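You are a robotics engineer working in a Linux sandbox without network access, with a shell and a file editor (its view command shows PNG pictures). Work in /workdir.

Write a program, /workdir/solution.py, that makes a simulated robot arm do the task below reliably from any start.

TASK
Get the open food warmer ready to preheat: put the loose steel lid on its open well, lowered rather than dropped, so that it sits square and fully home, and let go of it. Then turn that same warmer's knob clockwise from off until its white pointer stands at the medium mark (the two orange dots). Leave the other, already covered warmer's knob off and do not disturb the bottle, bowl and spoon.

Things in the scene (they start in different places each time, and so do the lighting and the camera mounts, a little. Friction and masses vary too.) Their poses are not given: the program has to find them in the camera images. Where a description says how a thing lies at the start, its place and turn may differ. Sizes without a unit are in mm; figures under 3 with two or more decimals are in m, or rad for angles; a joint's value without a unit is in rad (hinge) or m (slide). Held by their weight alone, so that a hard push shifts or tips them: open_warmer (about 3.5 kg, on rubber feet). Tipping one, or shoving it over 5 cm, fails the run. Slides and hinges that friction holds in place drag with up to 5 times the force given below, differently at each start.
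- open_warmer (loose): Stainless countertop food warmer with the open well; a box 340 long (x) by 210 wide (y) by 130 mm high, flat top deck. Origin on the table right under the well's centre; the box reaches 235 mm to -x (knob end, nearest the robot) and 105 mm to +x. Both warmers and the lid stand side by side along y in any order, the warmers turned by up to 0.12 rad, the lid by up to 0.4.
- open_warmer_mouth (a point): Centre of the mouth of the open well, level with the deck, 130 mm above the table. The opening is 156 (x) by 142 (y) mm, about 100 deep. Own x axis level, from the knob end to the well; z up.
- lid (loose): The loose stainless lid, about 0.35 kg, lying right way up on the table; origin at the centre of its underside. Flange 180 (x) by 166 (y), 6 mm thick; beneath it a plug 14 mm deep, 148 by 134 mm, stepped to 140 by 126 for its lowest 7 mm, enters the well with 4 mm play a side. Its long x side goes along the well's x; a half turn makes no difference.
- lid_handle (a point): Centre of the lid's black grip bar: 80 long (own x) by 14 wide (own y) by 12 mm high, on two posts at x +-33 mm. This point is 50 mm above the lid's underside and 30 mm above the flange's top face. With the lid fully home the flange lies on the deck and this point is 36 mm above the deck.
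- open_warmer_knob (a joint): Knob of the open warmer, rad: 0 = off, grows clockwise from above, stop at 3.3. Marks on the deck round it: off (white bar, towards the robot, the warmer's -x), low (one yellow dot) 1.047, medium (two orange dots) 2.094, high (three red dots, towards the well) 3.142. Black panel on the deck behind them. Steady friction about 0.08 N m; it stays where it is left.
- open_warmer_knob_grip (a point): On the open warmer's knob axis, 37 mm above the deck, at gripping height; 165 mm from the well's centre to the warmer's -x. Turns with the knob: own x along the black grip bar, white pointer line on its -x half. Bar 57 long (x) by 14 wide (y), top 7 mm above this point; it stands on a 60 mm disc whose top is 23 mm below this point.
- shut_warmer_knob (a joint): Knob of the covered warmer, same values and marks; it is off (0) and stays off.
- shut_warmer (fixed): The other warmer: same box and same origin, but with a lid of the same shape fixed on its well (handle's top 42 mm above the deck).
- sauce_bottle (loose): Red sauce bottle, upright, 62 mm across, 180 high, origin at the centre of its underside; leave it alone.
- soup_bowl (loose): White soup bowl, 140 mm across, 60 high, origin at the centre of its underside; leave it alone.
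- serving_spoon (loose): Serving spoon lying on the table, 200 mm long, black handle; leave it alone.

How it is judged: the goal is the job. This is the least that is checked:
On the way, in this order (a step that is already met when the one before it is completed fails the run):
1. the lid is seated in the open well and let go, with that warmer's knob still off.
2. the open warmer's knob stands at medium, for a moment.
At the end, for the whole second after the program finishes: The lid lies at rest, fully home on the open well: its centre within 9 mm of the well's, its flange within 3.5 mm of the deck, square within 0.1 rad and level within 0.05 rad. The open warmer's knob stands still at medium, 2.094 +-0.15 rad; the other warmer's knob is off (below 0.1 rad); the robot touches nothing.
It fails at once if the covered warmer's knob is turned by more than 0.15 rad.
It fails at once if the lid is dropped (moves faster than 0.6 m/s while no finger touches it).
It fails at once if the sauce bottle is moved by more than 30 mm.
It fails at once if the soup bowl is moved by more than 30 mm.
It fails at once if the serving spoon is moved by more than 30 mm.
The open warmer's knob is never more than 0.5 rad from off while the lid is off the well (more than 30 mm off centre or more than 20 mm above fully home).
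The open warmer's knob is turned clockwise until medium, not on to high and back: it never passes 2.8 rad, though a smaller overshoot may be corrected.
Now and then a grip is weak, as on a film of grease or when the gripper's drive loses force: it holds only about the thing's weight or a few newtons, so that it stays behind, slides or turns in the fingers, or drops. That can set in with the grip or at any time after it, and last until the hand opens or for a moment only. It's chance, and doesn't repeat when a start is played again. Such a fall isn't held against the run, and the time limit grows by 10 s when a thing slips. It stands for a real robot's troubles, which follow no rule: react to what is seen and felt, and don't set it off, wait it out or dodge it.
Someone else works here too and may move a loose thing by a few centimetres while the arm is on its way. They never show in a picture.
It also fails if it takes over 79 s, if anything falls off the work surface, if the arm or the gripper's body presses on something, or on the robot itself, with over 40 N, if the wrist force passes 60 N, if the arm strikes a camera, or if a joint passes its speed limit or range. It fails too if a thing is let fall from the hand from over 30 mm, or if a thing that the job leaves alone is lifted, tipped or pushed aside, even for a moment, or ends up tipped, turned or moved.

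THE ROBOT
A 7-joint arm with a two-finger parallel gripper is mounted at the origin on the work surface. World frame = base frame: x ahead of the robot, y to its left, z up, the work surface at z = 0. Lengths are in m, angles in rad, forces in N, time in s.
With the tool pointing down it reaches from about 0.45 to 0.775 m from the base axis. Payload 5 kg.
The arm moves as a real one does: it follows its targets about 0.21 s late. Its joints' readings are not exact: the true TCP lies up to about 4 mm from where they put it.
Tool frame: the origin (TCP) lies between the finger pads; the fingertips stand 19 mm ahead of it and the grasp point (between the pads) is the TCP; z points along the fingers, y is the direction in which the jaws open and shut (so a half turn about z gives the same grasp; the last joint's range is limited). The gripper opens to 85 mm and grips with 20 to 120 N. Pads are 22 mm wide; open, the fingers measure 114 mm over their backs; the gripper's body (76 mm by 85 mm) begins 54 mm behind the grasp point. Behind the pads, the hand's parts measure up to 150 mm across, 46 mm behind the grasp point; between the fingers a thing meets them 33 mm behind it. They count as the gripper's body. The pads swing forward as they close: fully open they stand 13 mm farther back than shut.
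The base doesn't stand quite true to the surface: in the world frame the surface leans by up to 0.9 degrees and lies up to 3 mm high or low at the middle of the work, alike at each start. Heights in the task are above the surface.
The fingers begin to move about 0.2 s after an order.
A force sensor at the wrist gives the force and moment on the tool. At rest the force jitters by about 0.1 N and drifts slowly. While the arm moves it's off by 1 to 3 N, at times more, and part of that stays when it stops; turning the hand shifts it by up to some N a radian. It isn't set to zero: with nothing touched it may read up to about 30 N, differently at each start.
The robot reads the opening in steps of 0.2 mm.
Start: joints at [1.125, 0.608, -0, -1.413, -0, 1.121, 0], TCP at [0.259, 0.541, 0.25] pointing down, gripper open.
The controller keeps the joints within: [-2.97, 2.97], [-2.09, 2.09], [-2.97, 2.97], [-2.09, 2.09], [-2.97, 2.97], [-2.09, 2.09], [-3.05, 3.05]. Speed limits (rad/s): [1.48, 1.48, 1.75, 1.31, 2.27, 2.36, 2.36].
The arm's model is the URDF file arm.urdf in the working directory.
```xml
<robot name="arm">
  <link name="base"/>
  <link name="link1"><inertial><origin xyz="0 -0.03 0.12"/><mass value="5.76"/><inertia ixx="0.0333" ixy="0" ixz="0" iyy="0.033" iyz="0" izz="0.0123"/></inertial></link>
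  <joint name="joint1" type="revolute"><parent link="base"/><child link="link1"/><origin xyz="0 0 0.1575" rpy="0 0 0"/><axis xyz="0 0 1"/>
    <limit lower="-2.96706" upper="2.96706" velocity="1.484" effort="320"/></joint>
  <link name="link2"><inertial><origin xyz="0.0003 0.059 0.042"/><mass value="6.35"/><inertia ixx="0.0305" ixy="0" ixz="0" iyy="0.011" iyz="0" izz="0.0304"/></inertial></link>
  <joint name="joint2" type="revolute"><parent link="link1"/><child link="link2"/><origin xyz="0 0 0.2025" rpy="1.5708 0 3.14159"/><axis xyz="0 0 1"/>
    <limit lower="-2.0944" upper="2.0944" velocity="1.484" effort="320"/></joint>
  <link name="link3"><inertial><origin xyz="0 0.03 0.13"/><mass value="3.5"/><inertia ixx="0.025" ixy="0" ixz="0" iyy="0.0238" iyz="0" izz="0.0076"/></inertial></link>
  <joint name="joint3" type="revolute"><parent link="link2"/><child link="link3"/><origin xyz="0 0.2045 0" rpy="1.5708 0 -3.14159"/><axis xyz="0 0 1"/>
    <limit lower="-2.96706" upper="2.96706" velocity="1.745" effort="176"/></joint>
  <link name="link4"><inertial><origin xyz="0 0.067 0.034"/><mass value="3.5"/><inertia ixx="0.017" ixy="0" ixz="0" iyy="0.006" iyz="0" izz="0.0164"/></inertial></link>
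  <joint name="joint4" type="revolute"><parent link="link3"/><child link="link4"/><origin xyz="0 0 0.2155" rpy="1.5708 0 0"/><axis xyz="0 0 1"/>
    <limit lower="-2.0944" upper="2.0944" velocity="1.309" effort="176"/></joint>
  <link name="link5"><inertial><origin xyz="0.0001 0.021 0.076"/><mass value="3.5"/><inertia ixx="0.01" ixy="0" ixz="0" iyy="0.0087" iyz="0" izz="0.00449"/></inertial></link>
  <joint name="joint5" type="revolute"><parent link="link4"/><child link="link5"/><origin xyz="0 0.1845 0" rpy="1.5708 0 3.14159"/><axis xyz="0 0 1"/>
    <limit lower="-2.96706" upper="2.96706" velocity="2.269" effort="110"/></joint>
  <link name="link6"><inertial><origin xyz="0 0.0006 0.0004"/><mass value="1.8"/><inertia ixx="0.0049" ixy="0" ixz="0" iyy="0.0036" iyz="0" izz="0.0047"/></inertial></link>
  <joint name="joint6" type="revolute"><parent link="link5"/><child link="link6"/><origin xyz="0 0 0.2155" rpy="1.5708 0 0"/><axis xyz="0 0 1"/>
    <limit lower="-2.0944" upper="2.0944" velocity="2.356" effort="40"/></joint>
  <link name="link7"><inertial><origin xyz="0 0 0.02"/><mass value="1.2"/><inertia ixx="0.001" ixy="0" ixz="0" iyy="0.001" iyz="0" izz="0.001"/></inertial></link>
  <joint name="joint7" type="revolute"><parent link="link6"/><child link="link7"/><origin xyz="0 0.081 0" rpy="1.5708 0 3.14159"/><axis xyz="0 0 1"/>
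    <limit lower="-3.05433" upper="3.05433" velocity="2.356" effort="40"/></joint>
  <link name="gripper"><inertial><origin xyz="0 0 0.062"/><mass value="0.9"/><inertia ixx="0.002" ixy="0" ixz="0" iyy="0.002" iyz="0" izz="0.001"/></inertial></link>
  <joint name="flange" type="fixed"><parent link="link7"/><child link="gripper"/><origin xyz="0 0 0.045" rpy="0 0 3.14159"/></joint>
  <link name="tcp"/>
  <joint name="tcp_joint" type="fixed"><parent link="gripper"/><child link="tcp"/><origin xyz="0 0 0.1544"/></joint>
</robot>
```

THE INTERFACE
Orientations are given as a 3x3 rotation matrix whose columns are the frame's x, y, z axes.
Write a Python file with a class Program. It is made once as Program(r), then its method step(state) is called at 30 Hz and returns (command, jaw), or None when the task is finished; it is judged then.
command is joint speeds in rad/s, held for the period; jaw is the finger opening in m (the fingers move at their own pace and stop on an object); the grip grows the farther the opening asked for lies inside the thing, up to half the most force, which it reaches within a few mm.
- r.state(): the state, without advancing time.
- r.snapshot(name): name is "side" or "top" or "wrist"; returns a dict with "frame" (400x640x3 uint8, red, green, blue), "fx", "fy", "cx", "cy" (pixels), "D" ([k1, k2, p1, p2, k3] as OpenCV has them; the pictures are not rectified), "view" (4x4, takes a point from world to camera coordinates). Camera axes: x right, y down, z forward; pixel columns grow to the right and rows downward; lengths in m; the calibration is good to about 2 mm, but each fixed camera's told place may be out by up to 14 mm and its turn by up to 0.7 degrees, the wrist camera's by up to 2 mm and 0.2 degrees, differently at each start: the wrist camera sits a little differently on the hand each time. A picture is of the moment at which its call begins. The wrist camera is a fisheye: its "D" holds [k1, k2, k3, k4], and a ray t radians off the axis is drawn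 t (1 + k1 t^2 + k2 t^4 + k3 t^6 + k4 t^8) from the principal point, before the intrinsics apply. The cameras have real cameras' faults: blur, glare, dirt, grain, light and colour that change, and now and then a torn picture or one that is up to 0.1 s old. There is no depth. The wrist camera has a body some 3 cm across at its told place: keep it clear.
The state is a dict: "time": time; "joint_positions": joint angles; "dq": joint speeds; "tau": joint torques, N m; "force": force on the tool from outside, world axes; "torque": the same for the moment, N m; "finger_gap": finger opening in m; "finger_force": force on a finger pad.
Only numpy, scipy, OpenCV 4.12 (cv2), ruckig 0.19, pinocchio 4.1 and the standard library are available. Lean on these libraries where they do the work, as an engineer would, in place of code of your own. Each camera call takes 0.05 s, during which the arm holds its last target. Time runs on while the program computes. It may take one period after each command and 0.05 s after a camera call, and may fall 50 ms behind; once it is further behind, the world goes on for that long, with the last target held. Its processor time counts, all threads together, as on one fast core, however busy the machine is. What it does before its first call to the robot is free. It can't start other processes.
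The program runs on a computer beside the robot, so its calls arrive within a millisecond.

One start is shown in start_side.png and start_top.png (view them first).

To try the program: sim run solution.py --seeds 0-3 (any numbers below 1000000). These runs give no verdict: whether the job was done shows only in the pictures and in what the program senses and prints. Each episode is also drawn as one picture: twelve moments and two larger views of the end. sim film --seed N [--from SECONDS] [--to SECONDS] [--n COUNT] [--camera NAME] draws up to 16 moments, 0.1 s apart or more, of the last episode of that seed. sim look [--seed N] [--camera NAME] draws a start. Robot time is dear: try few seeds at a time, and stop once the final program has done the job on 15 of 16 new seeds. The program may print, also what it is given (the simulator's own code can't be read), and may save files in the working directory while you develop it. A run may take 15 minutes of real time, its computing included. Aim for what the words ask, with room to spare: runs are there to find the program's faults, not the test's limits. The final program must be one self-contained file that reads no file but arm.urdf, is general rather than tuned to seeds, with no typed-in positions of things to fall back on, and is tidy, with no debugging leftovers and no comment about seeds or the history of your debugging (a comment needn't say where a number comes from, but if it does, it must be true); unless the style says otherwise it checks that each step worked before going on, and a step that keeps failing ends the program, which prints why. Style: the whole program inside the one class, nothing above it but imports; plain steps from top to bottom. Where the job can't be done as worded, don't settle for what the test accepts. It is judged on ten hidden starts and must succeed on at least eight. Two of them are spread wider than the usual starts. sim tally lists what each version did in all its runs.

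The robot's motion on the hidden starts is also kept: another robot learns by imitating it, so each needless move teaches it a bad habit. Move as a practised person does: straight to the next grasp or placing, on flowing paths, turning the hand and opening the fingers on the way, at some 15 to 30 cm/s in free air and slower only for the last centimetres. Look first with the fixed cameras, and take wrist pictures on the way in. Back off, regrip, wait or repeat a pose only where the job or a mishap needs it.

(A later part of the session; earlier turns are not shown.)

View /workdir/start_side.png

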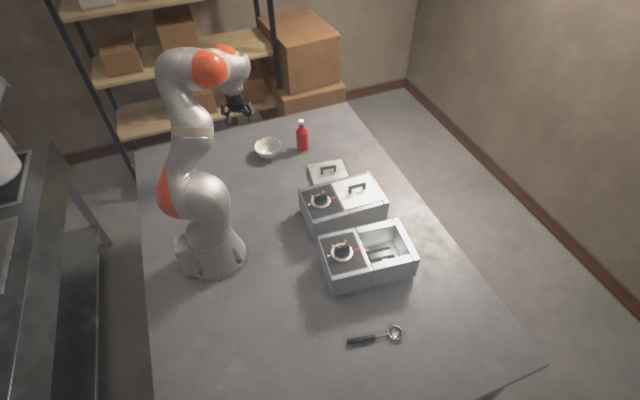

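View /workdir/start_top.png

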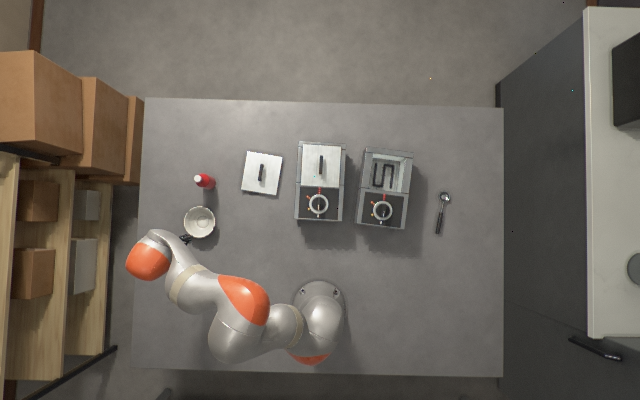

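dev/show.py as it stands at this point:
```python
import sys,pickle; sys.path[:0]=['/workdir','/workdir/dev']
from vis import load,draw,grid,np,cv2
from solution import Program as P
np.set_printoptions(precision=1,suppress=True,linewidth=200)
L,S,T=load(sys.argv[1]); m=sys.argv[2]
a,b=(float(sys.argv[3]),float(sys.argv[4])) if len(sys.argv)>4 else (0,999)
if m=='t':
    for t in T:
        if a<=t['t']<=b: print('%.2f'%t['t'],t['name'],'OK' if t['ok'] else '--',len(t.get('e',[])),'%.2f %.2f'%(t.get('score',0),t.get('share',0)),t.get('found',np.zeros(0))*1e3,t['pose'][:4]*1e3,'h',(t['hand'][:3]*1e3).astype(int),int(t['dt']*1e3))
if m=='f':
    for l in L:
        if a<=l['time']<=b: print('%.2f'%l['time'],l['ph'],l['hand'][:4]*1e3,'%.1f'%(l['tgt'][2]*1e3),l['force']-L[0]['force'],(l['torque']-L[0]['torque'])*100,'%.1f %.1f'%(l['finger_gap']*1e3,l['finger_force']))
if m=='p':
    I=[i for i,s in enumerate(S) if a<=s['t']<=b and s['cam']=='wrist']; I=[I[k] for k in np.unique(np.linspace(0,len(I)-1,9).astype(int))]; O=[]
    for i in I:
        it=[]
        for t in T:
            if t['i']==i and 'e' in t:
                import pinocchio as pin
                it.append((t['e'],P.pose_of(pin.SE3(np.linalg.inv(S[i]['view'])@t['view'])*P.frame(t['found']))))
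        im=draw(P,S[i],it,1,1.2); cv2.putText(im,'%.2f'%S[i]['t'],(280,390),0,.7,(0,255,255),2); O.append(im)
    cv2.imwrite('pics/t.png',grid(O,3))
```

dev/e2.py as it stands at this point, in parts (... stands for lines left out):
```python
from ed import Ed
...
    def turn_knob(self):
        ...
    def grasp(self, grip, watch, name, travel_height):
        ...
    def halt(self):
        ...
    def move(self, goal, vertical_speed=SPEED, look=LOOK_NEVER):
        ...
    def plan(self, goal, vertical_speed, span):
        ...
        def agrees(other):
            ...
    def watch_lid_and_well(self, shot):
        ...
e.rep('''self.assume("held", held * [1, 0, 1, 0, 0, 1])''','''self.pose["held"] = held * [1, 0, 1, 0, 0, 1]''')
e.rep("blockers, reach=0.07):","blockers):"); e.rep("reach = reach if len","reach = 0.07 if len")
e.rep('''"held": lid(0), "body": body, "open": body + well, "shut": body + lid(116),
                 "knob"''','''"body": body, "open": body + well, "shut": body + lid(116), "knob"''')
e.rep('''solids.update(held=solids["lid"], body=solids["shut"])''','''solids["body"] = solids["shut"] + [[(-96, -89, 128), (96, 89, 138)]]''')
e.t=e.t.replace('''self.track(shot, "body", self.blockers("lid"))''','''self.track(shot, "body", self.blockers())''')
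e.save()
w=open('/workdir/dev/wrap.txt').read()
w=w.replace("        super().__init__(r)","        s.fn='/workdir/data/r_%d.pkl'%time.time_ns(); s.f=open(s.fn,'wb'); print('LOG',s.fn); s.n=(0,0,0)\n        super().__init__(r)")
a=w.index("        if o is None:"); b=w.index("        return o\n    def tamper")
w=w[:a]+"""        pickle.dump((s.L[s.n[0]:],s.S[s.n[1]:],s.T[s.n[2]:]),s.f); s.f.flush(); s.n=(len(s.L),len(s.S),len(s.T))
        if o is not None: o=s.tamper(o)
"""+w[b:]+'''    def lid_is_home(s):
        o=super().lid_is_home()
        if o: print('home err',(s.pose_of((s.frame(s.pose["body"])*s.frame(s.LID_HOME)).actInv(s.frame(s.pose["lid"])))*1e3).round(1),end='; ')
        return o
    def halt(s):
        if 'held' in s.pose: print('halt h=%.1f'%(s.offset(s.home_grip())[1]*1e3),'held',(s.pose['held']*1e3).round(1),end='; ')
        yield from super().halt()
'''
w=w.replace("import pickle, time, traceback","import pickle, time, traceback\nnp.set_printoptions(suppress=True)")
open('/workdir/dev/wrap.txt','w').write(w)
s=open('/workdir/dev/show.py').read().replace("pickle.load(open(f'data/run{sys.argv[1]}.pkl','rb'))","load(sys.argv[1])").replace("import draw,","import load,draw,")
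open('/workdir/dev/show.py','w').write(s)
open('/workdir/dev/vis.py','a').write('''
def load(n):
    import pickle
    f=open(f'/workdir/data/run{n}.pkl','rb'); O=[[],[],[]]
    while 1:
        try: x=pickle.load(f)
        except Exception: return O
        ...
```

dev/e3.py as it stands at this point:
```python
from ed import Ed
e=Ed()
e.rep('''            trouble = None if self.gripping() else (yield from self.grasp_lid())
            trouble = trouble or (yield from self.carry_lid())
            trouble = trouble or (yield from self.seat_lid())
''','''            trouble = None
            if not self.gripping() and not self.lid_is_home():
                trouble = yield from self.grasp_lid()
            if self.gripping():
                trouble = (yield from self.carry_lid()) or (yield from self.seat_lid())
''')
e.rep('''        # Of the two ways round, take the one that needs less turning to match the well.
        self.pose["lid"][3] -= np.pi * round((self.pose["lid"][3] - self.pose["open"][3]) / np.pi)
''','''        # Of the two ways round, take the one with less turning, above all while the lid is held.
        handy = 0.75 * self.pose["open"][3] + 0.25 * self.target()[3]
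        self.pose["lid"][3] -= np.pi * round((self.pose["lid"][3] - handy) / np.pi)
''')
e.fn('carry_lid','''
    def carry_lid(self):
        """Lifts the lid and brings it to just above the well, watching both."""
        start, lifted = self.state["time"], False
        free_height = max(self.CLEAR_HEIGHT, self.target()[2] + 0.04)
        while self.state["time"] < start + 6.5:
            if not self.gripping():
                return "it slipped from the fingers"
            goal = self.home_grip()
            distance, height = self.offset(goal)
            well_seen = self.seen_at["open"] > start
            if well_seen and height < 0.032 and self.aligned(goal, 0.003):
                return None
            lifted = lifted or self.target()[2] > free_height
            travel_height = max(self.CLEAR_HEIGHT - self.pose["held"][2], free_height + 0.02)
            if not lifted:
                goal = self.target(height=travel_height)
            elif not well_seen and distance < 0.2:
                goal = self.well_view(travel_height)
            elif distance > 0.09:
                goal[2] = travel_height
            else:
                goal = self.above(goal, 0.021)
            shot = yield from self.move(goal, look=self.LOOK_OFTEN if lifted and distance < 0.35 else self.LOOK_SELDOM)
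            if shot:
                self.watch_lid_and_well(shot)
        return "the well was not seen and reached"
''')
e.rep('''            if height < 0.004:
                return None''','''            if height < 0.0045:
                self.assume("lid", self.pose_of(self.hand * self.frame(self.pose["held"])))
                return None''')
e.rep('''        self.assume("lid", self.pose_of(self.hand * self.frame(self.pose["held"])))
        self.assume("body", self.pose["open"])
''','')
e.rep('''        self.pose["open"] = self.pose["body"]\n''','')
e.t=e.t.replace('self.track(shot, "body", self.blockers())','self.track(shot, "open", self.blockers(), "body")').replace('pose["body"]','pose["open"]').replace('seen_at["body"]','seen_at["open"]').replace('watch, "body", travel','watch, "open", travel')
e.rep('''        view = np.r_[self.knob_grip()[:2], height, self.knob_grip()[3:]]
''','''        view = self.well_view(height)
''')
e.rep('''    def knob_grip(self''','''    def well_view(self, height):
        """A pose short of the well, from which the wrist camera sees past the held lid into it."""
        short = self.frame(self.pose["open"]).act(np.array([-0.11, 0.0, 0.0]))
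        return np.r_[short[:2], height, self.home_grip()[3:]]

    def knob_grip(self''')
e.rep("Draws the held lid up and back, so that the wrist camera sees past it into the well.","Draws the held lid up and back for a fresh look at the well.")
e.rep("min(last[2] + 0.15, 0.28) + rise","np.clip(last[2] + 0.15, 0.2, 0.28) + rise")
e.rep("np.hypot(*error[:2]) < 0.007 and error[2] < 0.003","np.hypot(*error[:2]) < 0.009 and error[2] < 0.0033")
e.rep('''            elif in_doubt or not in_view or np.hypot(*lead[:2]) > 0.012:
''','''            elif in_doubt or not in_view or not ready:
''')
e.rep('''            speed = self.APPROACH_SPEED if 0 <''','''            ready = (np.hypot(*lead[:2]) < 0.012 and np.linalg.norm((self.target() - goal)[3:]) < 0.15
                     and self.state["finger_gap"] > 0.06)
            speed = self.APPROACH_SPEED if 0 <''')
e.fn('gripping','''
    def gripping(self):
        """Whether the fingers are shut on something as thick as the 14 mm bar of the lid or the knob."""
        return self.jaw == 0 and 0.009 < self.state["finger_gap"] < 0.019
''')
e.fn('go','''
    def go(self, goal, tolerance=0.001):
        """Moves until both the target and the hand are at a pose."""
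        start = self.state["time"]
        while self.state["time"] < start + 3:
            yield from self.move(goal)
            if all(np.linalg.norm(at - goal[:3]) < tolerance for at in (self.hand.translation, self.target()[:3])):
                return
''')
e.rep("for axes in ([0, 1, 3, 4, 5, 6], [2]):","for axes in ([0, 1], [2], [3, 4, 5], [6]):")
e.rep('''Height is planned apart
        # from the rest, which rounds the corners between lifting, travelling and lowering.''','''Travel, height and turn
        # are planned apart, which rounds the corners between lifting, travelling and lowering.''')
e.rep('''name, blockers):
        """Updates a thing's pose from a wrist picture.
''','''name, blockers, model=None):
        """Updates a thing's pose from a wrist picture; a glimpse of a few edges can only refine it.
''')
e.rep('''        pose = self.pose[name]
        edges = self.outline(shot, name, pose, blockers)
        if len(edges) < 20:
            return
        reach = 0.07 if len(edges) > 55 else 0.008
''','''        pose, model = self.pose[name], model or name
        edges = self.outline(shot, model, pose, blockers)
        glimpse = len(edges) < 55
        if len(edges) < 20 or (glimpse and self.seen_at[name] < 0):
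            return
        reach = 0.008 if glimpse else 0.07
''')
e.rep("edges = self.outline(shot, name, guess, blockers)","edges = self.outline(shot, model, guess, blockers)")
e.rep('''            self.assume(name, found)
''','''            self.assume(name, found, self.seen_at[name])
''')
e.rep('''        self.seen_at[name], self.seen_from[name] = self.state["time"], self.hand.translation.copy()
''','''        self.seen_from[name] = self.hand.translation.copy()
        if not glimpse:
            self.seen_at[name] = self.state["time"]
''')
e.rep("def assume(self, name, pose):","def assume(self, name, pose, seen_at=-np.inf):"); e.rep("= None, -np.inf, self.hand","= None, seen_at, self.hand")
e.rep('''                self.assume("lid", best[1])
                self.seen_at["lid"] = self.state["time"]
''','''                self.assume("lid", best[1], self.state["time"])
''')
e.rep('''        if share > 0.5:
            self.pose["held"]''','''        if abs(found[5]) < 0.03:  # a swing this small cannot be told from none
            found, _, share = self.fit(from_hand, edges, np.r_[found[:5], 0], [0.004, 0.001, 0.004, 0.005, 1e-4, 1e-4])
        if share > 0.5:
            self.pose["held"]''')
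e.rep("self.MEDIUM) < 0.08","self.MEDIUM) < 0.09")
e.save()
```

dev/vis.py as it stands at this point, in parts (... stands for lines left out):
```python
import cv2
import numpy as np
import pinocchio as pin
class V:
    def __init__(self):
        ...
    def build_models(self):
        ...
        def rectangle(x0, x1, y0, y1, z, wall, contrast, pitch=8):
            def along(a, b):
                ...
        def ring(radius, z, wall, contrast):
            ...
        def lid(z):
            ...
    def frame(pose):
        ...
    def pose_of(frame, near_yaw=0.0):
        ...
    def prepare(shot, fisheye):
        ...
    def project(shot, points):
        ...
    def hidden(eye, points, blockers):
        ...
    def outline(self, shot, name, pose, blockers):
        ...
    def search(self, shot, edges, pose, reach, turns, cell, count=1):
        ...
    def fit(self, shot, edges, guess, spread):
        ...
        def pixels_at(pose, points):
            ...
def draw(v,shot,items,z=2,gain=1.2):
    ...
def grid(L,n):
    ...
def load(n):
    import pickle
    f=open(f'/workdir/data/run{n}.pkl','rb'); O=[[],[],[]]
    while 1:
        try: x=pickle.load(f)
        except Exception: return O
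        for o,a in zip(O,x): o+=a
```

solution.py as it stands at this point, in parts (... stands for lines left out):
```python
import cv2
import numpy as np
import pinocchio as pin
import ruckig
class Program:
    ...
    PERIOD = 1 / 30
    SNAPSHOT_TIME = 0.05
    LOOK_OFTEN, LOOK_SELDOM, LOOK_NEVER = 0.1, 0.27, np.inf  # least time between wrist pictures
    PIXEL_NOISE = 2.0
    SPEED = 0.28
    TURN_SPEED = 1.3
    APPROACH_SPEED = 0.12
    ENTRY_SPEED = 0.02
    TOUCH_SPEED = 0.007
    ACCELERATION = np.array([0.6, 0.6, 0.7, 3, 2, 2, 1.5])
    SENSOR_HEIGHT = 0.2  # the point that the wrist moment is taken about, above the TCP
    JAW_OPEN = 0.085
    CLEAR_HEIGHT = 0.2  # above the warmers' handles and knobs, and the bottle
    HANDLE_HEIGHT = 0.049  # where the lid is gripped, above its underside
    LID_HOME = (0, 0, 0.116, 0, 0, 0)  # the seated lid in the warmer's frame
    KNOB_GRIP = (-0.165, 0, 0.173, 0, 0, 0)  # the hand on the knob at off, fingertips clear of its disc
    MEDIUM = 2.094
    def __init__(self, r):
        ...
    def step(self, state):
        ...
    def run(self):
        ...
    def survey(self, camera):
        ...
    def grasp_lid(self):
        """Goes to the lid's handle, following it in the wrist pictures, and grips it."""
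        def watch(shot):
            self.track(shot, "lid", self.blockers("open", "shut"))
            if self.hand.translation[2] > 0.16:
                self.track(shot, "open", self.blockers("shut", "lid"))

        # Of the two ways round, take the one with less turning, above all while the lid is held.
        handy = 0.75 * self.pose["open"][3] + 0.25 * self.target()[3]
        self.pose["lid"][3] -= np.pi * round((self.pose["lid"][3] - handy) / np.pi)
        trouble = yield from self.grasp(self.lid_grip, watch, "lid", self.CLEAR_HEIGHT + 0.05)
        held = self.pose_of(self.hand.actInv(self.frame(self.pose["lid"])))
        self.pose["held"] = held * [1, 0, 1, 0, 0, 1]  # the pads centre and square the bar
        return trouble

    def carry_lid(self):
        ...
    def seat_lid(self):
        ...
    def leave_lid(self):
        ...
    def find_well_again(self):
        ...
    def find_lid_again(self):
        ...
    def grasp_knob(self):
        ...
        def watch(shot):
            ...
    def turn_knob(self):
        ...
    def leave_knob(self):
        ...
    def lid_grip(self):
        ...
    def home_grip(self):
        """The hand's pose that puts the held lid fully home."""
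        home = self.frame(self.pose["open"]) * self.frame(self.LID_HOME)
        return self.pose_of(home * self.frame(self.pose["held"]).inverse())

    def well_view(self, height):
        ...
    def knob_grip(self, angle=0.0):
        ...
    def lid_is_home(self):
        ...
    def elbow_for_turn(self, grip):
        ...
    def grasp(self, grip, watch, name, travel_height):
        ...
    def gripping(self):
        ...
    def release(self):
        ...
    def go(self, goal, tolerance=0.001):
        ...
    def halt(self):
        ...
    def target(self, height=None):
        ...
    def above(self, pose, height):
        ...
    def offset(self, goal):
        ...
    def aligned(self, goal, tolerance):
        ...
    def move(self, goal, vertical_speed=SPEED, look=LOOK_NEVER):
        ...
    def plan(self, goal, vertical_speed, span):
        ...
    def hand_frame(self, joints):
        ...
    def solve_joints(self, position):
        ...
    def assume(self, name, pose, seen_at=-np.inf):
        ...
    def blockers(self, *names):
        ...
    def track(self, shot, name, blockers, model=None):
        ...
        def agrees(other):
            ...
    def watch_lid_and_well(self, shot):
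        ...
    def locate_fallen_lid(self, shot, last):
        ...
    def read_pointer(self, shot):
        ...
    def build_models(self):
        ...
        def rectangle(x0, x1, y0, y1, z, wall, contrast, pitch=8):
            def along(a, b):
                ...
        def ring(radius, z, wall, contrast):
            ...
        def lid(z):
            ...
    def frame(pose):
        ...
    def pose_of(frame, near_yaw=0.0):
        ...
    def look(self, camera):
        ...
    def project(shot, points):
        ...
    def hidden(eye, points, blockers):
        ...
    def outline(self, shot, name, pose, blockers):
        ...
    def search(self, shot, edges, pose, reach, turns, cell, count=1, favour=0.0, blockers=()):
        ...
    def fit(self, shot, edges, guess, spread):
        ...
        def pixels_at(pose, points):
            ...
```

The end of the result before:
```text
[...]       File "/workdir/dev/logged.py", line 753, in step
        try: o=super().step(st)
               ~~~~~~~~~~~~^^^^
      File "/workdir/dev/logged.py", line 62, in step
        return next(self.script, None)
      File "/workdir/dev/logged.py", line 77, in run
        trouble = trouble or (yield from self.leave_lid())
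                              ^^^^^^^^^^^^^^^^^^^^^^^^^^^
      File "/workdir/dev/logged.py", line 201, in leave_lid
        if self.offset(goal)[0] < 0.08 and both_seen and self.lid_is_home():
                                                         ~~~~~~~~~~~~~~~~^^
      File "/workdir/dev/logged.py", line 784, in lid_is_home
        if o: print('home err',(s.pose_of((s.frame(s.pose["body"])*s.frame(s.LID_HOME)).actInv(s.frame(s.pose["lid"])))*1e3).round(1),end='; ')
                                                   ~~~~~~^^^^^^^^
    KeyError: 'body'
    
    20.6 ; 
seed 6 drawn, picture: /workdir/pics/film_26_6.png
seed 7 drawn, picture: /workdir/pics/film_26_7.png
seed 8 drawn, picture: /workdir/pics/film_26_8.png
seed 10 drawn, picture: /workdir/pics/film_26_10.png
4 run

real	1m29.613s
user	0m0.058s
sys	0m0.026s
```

```bash
cd /workdir; python3 - <<'E'
w=open('dev/wrap.txt').read().replace('pose["body"]','pose["open"]').replace("t=s.state['time'],cam=c","frame=cv2.imencode('.jpg',sh['frame'],[1,97])[1],t=s.state['time'],cam=c")
open('dev/wrap.txt','w').write(w)
v=open('dev/vis.py').read().replace("        for o,a in zip(O,x)","        for s in x[1]:\n            if s['frame'].ndim<3: s['frame']=cv2.imdecode(s['frame'],1)\n        for o,a in zip(O,x)")
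open('dev/vis.py','w').write(v)
E
python3 dev/show.py 7 p 5.7 19; mv pics/t.png pics/s.png; python3 dev/show.py 6 p 8 15; python3 dev/show.py 6 t 12 15.5;python3 dev/show.py 6 f 15.2 17.5 | awk 'NR%2'; python3 dev/show.py 8 t 12.5 16.6; python3 dev/show.py 8 f 14.9 15.5; python3 dev/show.py 7 t 5 30 | grep shut
```

View /workdir/pics/s.png

View /workdir/pics/t.png

```text
12.07 open OK 23 0.72 1.00 [ 603.9 -279.5    0.5  -39.6    3.7    4.8] [ 604.2 -279.7    0.   -42.4] h [ 604 -274  222] 8
12.22 open OK 23 0.70 1.00 [ 603.6 -280.6   -0.5  -39.7    3.9    5.3] [ 603.7 -280.    -0.   -41.7] h [ 598 -274  239] 7
12.37 open OK 25 0.62 1.00 [ 603.3 -279.7   -0.1  -39.5    3.7    5. ] [ 603.4 -279.8   -0.1  -41. ] h [ 584 -274  246] 9
12.52 open OK 51 0.52 0.78 [ 603.6 -281.7   -1.6  -27.2    4.6    6.2] [ 603.3 -280.6   -0.5  -38.5] h [ 563 -274  247] 7
12.67 open OK 61 0.46 0.77 [ 603.6 -282.    -2.3  -21.9    4.9    6.6] [ 603.4 -281.2   -1.   -34.7] h [ 536 -275  248] 7
12.82 open OK 79 0.54 0.85 [ 604.  -281.2   -2.5  -27.8    6.2    7.3] [ 603.6 -281.1   -1.5  -32.5] h [ 512 -275  248] 15
12.97 open OK 85 0.49 0.87 [ 605.2 -280.6   -2.6  -33.8    8.3    7.8] [ 604.5 -280.9   -1.9  -32.9] h [ 499 -276  245] 8
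13.12 open OK 75 0.53 0.93 [ 606.  -280.5   -2.8  -35.3    9.3    7.8] [ 605.3 -280.8   -2.1  -33.8] h [ 499 -277  236] 15
13.27 open OK 81 0.49 0.86 [ 606.3 -280.7   -2.8  -30.4    9.4    8.1] [ 605.9 -280.8   -2.3  -33. ] h [ 512 -278  226] 10
13.42 open OK 65 0.48 0.80 [ 605.9 -281.3   -2.5  -26.5    7.4    7.7] [ 605.8 -281.    -2.3  -31.4] h [ 535 -279  227] 7
13.57 open OK 51 0.53 0.86 [ 606.1 -281.3   -2.2  -26.9    7.1    7.7] [ 606.1 -281.1   -2.3  -30. ] h [ 561 -280  235] 16
13.72 open OK 25 0.66 0.92 [ 605.1 -280.6   -2.3  -33.     6.8    7.3] [ 605.4 -280.9   -2.3  -30.6] h [ 584 -281  243] 11
13.87 open OK 21 0.66 0.95 [ 604.  -280.9   -2.4  -36.7    6.9    7.1] [ 604.4 -280.8   -2.3  -32.7] h [ 600 -281  242] 7
14.02 open -- 0 0.00 0.00 [] [ 604.4 -280.8   -2.3  -32.7] h [ 605 -282  227] 0
14.17 open OK 21 0.60 1.00 [ 603.9 -280.8   -2.4  -39.     6.9    7. ] [ 604.  -280.7   -2.3  -35.7] h [ 606 -282  206] 12
14.32 open OK 21 0.51 1.00 [ 604.2 -280.7   -2.3  -39.7    6.9    7.1] [ 604.1 -280.7   -2.3  -37.6] h [ 605 -282  190] 7
14.47 open OK 35 0.43 0.94 [ 604.1 -280.1   -1.3  -39.9    6.5    6.9] [ 604.2 -280.    -2.1  -38.6] h [ 605 -282  184] 10
14.62 open -- 0 0.38 0.00 [] [ 604.2 -280.    -2.1  -38.6] h [ 605 -282  180] 4
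14.77 open OK 47 0.51 0.96 [ 604.2 -280.1    0.2  -31.1    6.7    6.4] [ 604.2 -280.2   -0.9  -36.4] h [ 605 -281  177] 11
14.92 open OK 45 0.49 0.91 [ 604.5 -280.1    0.4  -29.4    6.6    6.3] [ 604.4 -280.1   -0.4  -34.3] h [ 605 -281  174] 9
15.20 seat_lid [ 605.3 -281.6  169.2  -34.6] 166.4 [0.8 0.4 0.1] [-11.7  19.5 -41.9] 13.0 58.8
15.27 seat_lid [ 605.3 -281.7  168.1  -34.1] 168.7 [1.1 0.2 2.2] [-16.7  29.2 -41.8] 13.0 59.1
15.33 seat_lid [ 605.4 -281.7  167.6  -33.9] 169.7 [ 1.2 -0.2  3.3] [-19.9  34.9 -40.2] 13.0 59.2
15.40 seat_lid [ 605.3 -281.6  167.9  -33.9] 171.4 [-0.6 -0.3  2. ] [-25.9  68.8 -42. ] 13.0 59.1
15.47 seat_lid [ 605.6 -281.5  168.5  -33.9] 172.1 [-0.9 -0.6  0.3] [-25.2  50.3 -41.3] 13.0 58.8
15.53 seat_lid [ 606.3 -281.3  169.5  -33.8] 172.1 [-0.5 -0.6 -0.9] [-16.7  27.5 -42.8] 13.0 58.6
15.60 seat_lid [ 607.2 -280.9  170.5  -33.6] 172.1 [ 0.1 -0.2 -2.5] [ -4.1   9.2 -42.5] 13.0 58.5
15.67 seat_lid [ 607.8 -280.7  171.1  -33.5] 172.1 [-0.1  0.  -2.3] [ -1.    5.5 -43.4] 13.0 58.4
15.73 seat_lid [ 608.2 -280.5  171.5  -33.5] 172.1 [ 0.   0.2 -2.5] [ -0.1   4.1 -42.2] 13.0 58.4
15.80 seat_lid [ 608.4 -280.4  171.7  -33.5] 171.2 [ 0.2 -0.1 -2.7] [  0.3   4.  -41.7] 13.0 58.4
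15.87 seat_lid [ 608.5 -280.4  171.8  -33.5] 169.9 [ 0.2 -0.2 -2.7] [  0.4   4.2 -41.8] 13.0 58.4
15.93 seat_lid [ 608.5 -280.3  171.6  -33.5] 168.5 [-0.1 -0.2 -2.7] [ -0.8   4.1 -41.9] 13.0 58.4
16.00 seat_lid [ 608.5 -280.3  170.9  -33.5] 167.2 [ 0.2 -0.4 -2.5] [ -1.2   3.4 -41.2] 13.0 58.4
16.07 seat_lid [ 608.5 -280.3  170.   -33.5] 166.2 [-0.1  0.1 -1.3] [ -6.8  11.2 -42. ] 13.0 58.6
16.13 seat_lid [ 608.5 -280.3  169.   -33.5] 169.0 [ 0.2 -0.   0.9] [-14.9  20.8 -41.4] 13.0 58.8
16.20 seat_lid [ 608.6 -280.3  168.   -33.5] 169.3 [ 1.1 -0.5  2.3] [-22.   29.2 -40. ] 13.0 59.1
16.27 seat_lid [ 608.5 -280.2  168.   -33.5] 170.9 [-0.1 -0.4  2.2] [-24.2  55.  -40.5] 13.0 59.1
16.33 seat_lid [ 608.6 -280.2  168.4  -33.5] 172.3 [-1.1 -0.7  0.7] [-28.   54.5 -42.1] 13.0 58.9
16.40 seat_lid [ 609.1 -280.   169.3  -33.6] 172.5 [-0.3 -0.7 -0.6] [-20.   31.5 -43. ] 13.0 58.6
16.47 seat_lid [ 610.  -279.7  170.3  -33.6] 172.5 [ 0.3 -0.3 -2.1] [ -7.2  11.9 -41.1] 13.0 58.5
16.53 seat_lid [ 610.6 -279.4  171.1  -33.6] 172.5 [-0.8 -0.5 -2.6] [ -1.6  19.1 -42.5] 13.0 58.4
16.60 seat_lid [ 611.2 -279.2  171.6  -33.5] 172.5 [ 0.4 -0.2 -2.8] [  0.6   1.4 -41.5] 13.0 58.4
16.67 seat_lid [ 611.5 -279.1  172.   -33.5] 172.1 [ 0.3 -0.3 -2.7] [ -0.9   4.2 -40.2] 13.0 58.4
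16.73 seat_lid [ 611.6 -279.   172.1  -33.5] 170.9 [ 0.2 -0.4 -2.7] [ -1.4   3.1 -40.6] 13.0 58.4
16.80 seat_lid [ 611.7 -279.   172.1  -33.5] 169.5 [ 0.1 -0.4 -2.4] [ -2.2   4.  -41.3] 13.0 58.4
16.87 seat_lid [ 611.7 -278.9  171.6  -33.5] 168.2 [ 0.  -0.3 -2.2] [ -2.4   5.  -42.5] 13.0 58.4
16.93 seat_lid [ 611.7 -278.9  170.8  -33.5] 166.9 [-0.1 -0.2 -1.9] [ -1.9   7.9 -41.7] 13.0 58.5
17.00 seat_lid [ 611.8 -278.9  169.9  -33.5] 169.9 [-1.5  1.2 10.2] [  7.1  25.9 -42. ] 13.0 60.5
17.07 seat_lid [ 612.  -279.   169.5  -33.5] 170.2 [-7.   3.  31.8] [ 47.4 147.6 -41.3] 13.0 63.0
17.13 seat_lid [ 612.  -279.   169.7  -33.5] 171.9 [-4.8  2.1 21.1] [ 24.7 103.1 -41.6] 13.0 61.7
17.20 seat_lid [ 611.9 -278.9  169.9  -33.5] 173.4 [ 1.2 -1.6  5.9] [-47.3 -15.6 -41.7] 13.0 59.7
17.27 seat_lid [ 611.3 -278.4  170.3  -33.5] 173.7 [-0.  -0.3 -1.5] [-16.7   1.1 -41. ] 13.0 58.6
17.33 seat_lid [ 610.5 -277.8  171.3  -33.5] 173.7 [-0.4  0.2 -3. ] [  1.    6.  -41.3] 13.0 58.4
17.40 seat_lid [ 610.  -277.3  172.2  -33.5] 173.7 [-0.1  0.2 -2.4] [ -1.    5.7 -42. ] 13.0 58.4
17.47 find_well_again [ 609.7 -277.   172.8  -33.5] 173.9 [ 0.1 -0.2 -2.7] [  0.    5.4 -42.7] 13.0 58.4
12.55 open OK 105 0.76 0.83 [519.2 256.4   2.4  56.6  -1.7   0.1] [519.7 256.5   2.8  55.6] h [584  69 242] 13
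12.70 open OK 80 0.77 0.86 [518.9 256.3   3.3  55.2  -2.2   0.5] [519.4 256.5   2.9  55.6] h [574  96 247] 16
12.85 open OK 52 0.76 0.77 [518.9 256.5   2.8  61.5  -2.3  -0.3] [519.  256.5   2.9  57. ] h [564 132 248] 6
13.00 open OK 37 0.78 0.81 [517.8 257.8   2.8  55.   -3.8  -0.8] [518.4 257.3   2.9  57.4] h [554 171 248] 8
13.15 open -- 0 0.00 0.00 [] [518.4 257.3   2.9  57.4] h [543 206 248] 0
13.30 open -- 0 0.00 0.00 [] [518.4 257.3   2.9  57.4] h [532 234 248] 0
13.45 open -- 0 0.00 0.00 [] [518.4 257.3   2.9  57.4] h [523 249 241] 0
13.60 open -- 0 0.00 0.00 [] [518.4 257.3   2.9  57.4] h [519 254 224] 4
13.75 open OK 21 0.67 1.00 [517.4 257.2   2.8  57.   -3.3  -1.4] [517.4 257.3   2.9  57. ] h [518 255 204] 7
13.90 open OK 34 0.62 1.00 [517.6 255.5   2.5  55.7  -3.2  -0.7] [517.6 255.6   2.7  56.2] h [518 255 193] 7
14.05 open OK 35 0.59 0.97 [517.5 255.4   2.7  55.9  -3.3  -0.4] [517.6 255.4   2.7  56. ] h [517 255 189] 12
14.20 open OK 47 0.55 0.98 [518.  257.1  -0.7  56.6  -3.5   1.2] [517.9 256.8   0.4  56.1] h [517 255 186] 7
14.35 open OK 35 0.67 1.00 [517.9 257.2  -0.4  55.9  -3.7   1.6] [517.9 256.8   0.4  56. ] h [517 254 183] 7
14.50 open OK 47 0.72 0.96 [517.9 257.4  -0.7  56.1  -3.6   2.9] [518.  257.2  -0.1  56.1] h [517 254 180] 10
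14.65 open OK 45 0.70 0.96 [518.1 257.4  -0.8  56.1  -3.5   3.1] [518.1 257.3  -0.4  56.1] h [518 255 177] 15
15.53 lid OK 81 0.67 0.81 [517.6 257.  116.5  57.5  -3.7   3.2] [517.6 257.1 116.6  57.3] h [518 255 168] 15
15.53 open OK 45 0.82 0.93 [518.  257.5  -0.7  56.2  -3.6   3.7] [518.1 257.4  -0.5  56.2] h [518 255 168] 8
15.68 lid OK 83 0.72 0.84 [517.6 257.  116.4  57.7  -3.1   3.4] [517.6 257.  116.5  57.5] h [518 255 168] 16
15.68 open OK 45 0.82 0.98 [518.  257.5  -0.7  56.5  -3.6   4.2] [518.1 257.5  -0.6  56.3] h [518 255 168] 8
15.83 lid OK 85 0.71 0.82 [517.6 257.  116.5  57.4  -2.5   3.6] [517.6 257.  116.5  57.5] h [518 255 174] 15
15.83 open OK 45 0.82 0.98 [518.  257.4  -0.7  56.6  -3.6   4.1] [518.1 257.4  -0.6  56.3] h [518 255 174] 7
15.98 lid OK 88 0.77 0.93 [517.5 256.9 116.6  58.1  -2.3   3.1] [517.5 257.  116.5  57.8] h [517 255 190] 11
15.98 open OK 46 0.84 0.98 [517.9 257.4  -0.6  56.4  -3.5   4.1] [518.1 257.4  -0.6  56.4] h [517 255 190] 8
16.13 lid OK 96 0.78 0.90 [517.2 256.8 116.2  59.   -2.4   3.1] [517.3 256.8 116.4  58.3] h [511 255 208] 15
16.13 open OK 48 0.88 0.96 [517.5 257.4  -1.2  55.9  -3.6   4.4] [517.7 257.4  -0.8  56.2] h [511 255 208] 12
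16.28 lid OK 116 0.81 0.96 [516.4 256.6 117.5  56.3  -3.6   7.7] [516.5 256.6 117.   57.4] h [493 254 218] 15
16.28 open OK 53 0.88 0.98 [517.2 257.2  -1.3  55.8  -3.    5.7] [517.4 257.2  -1.   56. ] h [493 254 218] 8
16.43 lid OK 122 0.79 0.81 [515.9 256.4 117.1  56.4  -5.1   8.1] [516.  256.4 117.   56.8] h [464 253 221] 15
16.43 open OK 75 0.86 0.89 [516.3 256.9  -1.1  59.1  -1.3   7.8] [516.7 256.8  -1.   58.2] h [464 253 221] 16
16.58 lid OK 134 0.77 0.86 [515.2 256.1 116.9  56.3  -6.3   6.5] [515.3 256.1 117.   56.6] h [430 253 222] 19
16.58 open OK 99 0.86 0.87 [516.4 256.5  -1.8  58.2  -4.1  10.6] [516.7 256.6  -1.4  58.3] h [430 253 222] 15
14.90 seat_lid [518.2 255.8 172.4  57.6] 168.1 [-0.4  0.6 -3.1] [13.9 -0.3  0.4] 13.0 58.4
14.93 seat_lid [518.3 255.8 171.7  57.6] 168.1 [-0.2  0.6 -3. ] [13.5  0.1  0.1] 13.0 58.4
14.97 seat_lid [518.3 255.9 171.1  57.6] 168.3 [-0.2  0.8 -2.8] [14.6 -0.7  0.1] 13.0 58.4
15.00 seat_lid [518.3 255.9 170.4  57.6] 168.4 [-0.4  0.4 -2.6] [13.9  0.5 -0.2] 13.0 58.4
15.03 seat_lid [518.3 255.9 169.9  57.6] 168.2 [ 0.1  0.8 -2.7] [14.6 -3.3  0.9] 13.0 58.5
15.07 seat_lid [518.3 255.9 169.5  57.6] 168.0 [ 0.2  0.6 -2.3] [8.2 5.2 1.5] 13.0 58.5
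15.10 seat_lid [518.3 255.9 169.1  57.6] 167.8 [ 0.2  0.6 -1.5] [6.4 7.6 0.9] 13.0 58.6
15.13 seat_lid [518.3 255.9 168.9  57.7] 167.5 [ 0.2  0.7 -0.6] [ 3.7 10.1  1.3] 13.0 58.7
15.17 seat_lid [518.3 255.9 168.7  57.7] 168.7 [ 0.5  0.6 -0.1] [ 2.5 12.6  2.2] 13.0 58.8
15.20 leave_lid [518.4 255.9 168.5  57.7] 168.7 [0.4 0.6 0.5] [ 1.3 13.8  1.1] 13.0 58.9
15.23 leave_lid [518.4 255.9 168.4  57.6] 168.7 [0.5 0.6 0.7] [ 1.8 15.8  1.9] 13.0 58.9
15.27 leave_lid [518.4 255.9 168.3  57.7] 168.7 [0.6 0.9 0.9] [ 2.7 16.9  0.3] 13.0 58.9
15.30 leave_lid [518.4 255.9 168.3  57.6] 168.7 [0.3 0.7 1. ] [ 3.4 21.8 -0.5] 13.0 58.9
15.33 leave_lid [518.3 255.9 168.4  57.7] 168.7 [-0.3  0.6  0.5] [ 1.8 27.7  0.2] 13.0 58.9
15.37 leave_lid [518.3 255.9 168.4  57.7] 168.7 [-0.3  0.6  0.2] [ 2.2 30.8  0.4] 13.0 58.9
15.40 leave_lid [518.3 255.9 168.5  57.7] 168.7 [-0.5  0.7  0.1] [ 3.4 30.7  0.1] 13.0 58.9
15.43 leave_lid [518.3 255.9 168.5  57.7] 168.7 [-0.3  0.7  0.3] [13.8  1.5 -0.1] 16.4 0.0
15.47 leave_lid [518.3 255.9 168.6  57.7] 168.7 [0.  0.7 0.4] [13.7 -0.5  0.1] 21.3 0.0
15.50 leave_lid [518.3 255.9 168.6  57.7] 169.0 [-0.1  0.7  0.4] [13.5 -0.1 -0.7] 26.2 0.0
7.40 shut -- 177 0.78 0.90 [603.  -71.6  -1.1  72.1   0.2   2.9] [614. -70.   0.  60.] h [558  82 279] 19
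15.80 shut OK 227 0.76 0.82 [602.9 -69.6   0.5  71.1  -2.3   6.2] [602.9 -69.6   0.5  71.1] h [592  -4 280] 23
20.40 shut OK 196 0.79 0.98 [602.5 -70.2   0.2  68.4  -2.3  11.3] [602.8 -70.2   0.3  68.6] h [606 -62 277] 17
```

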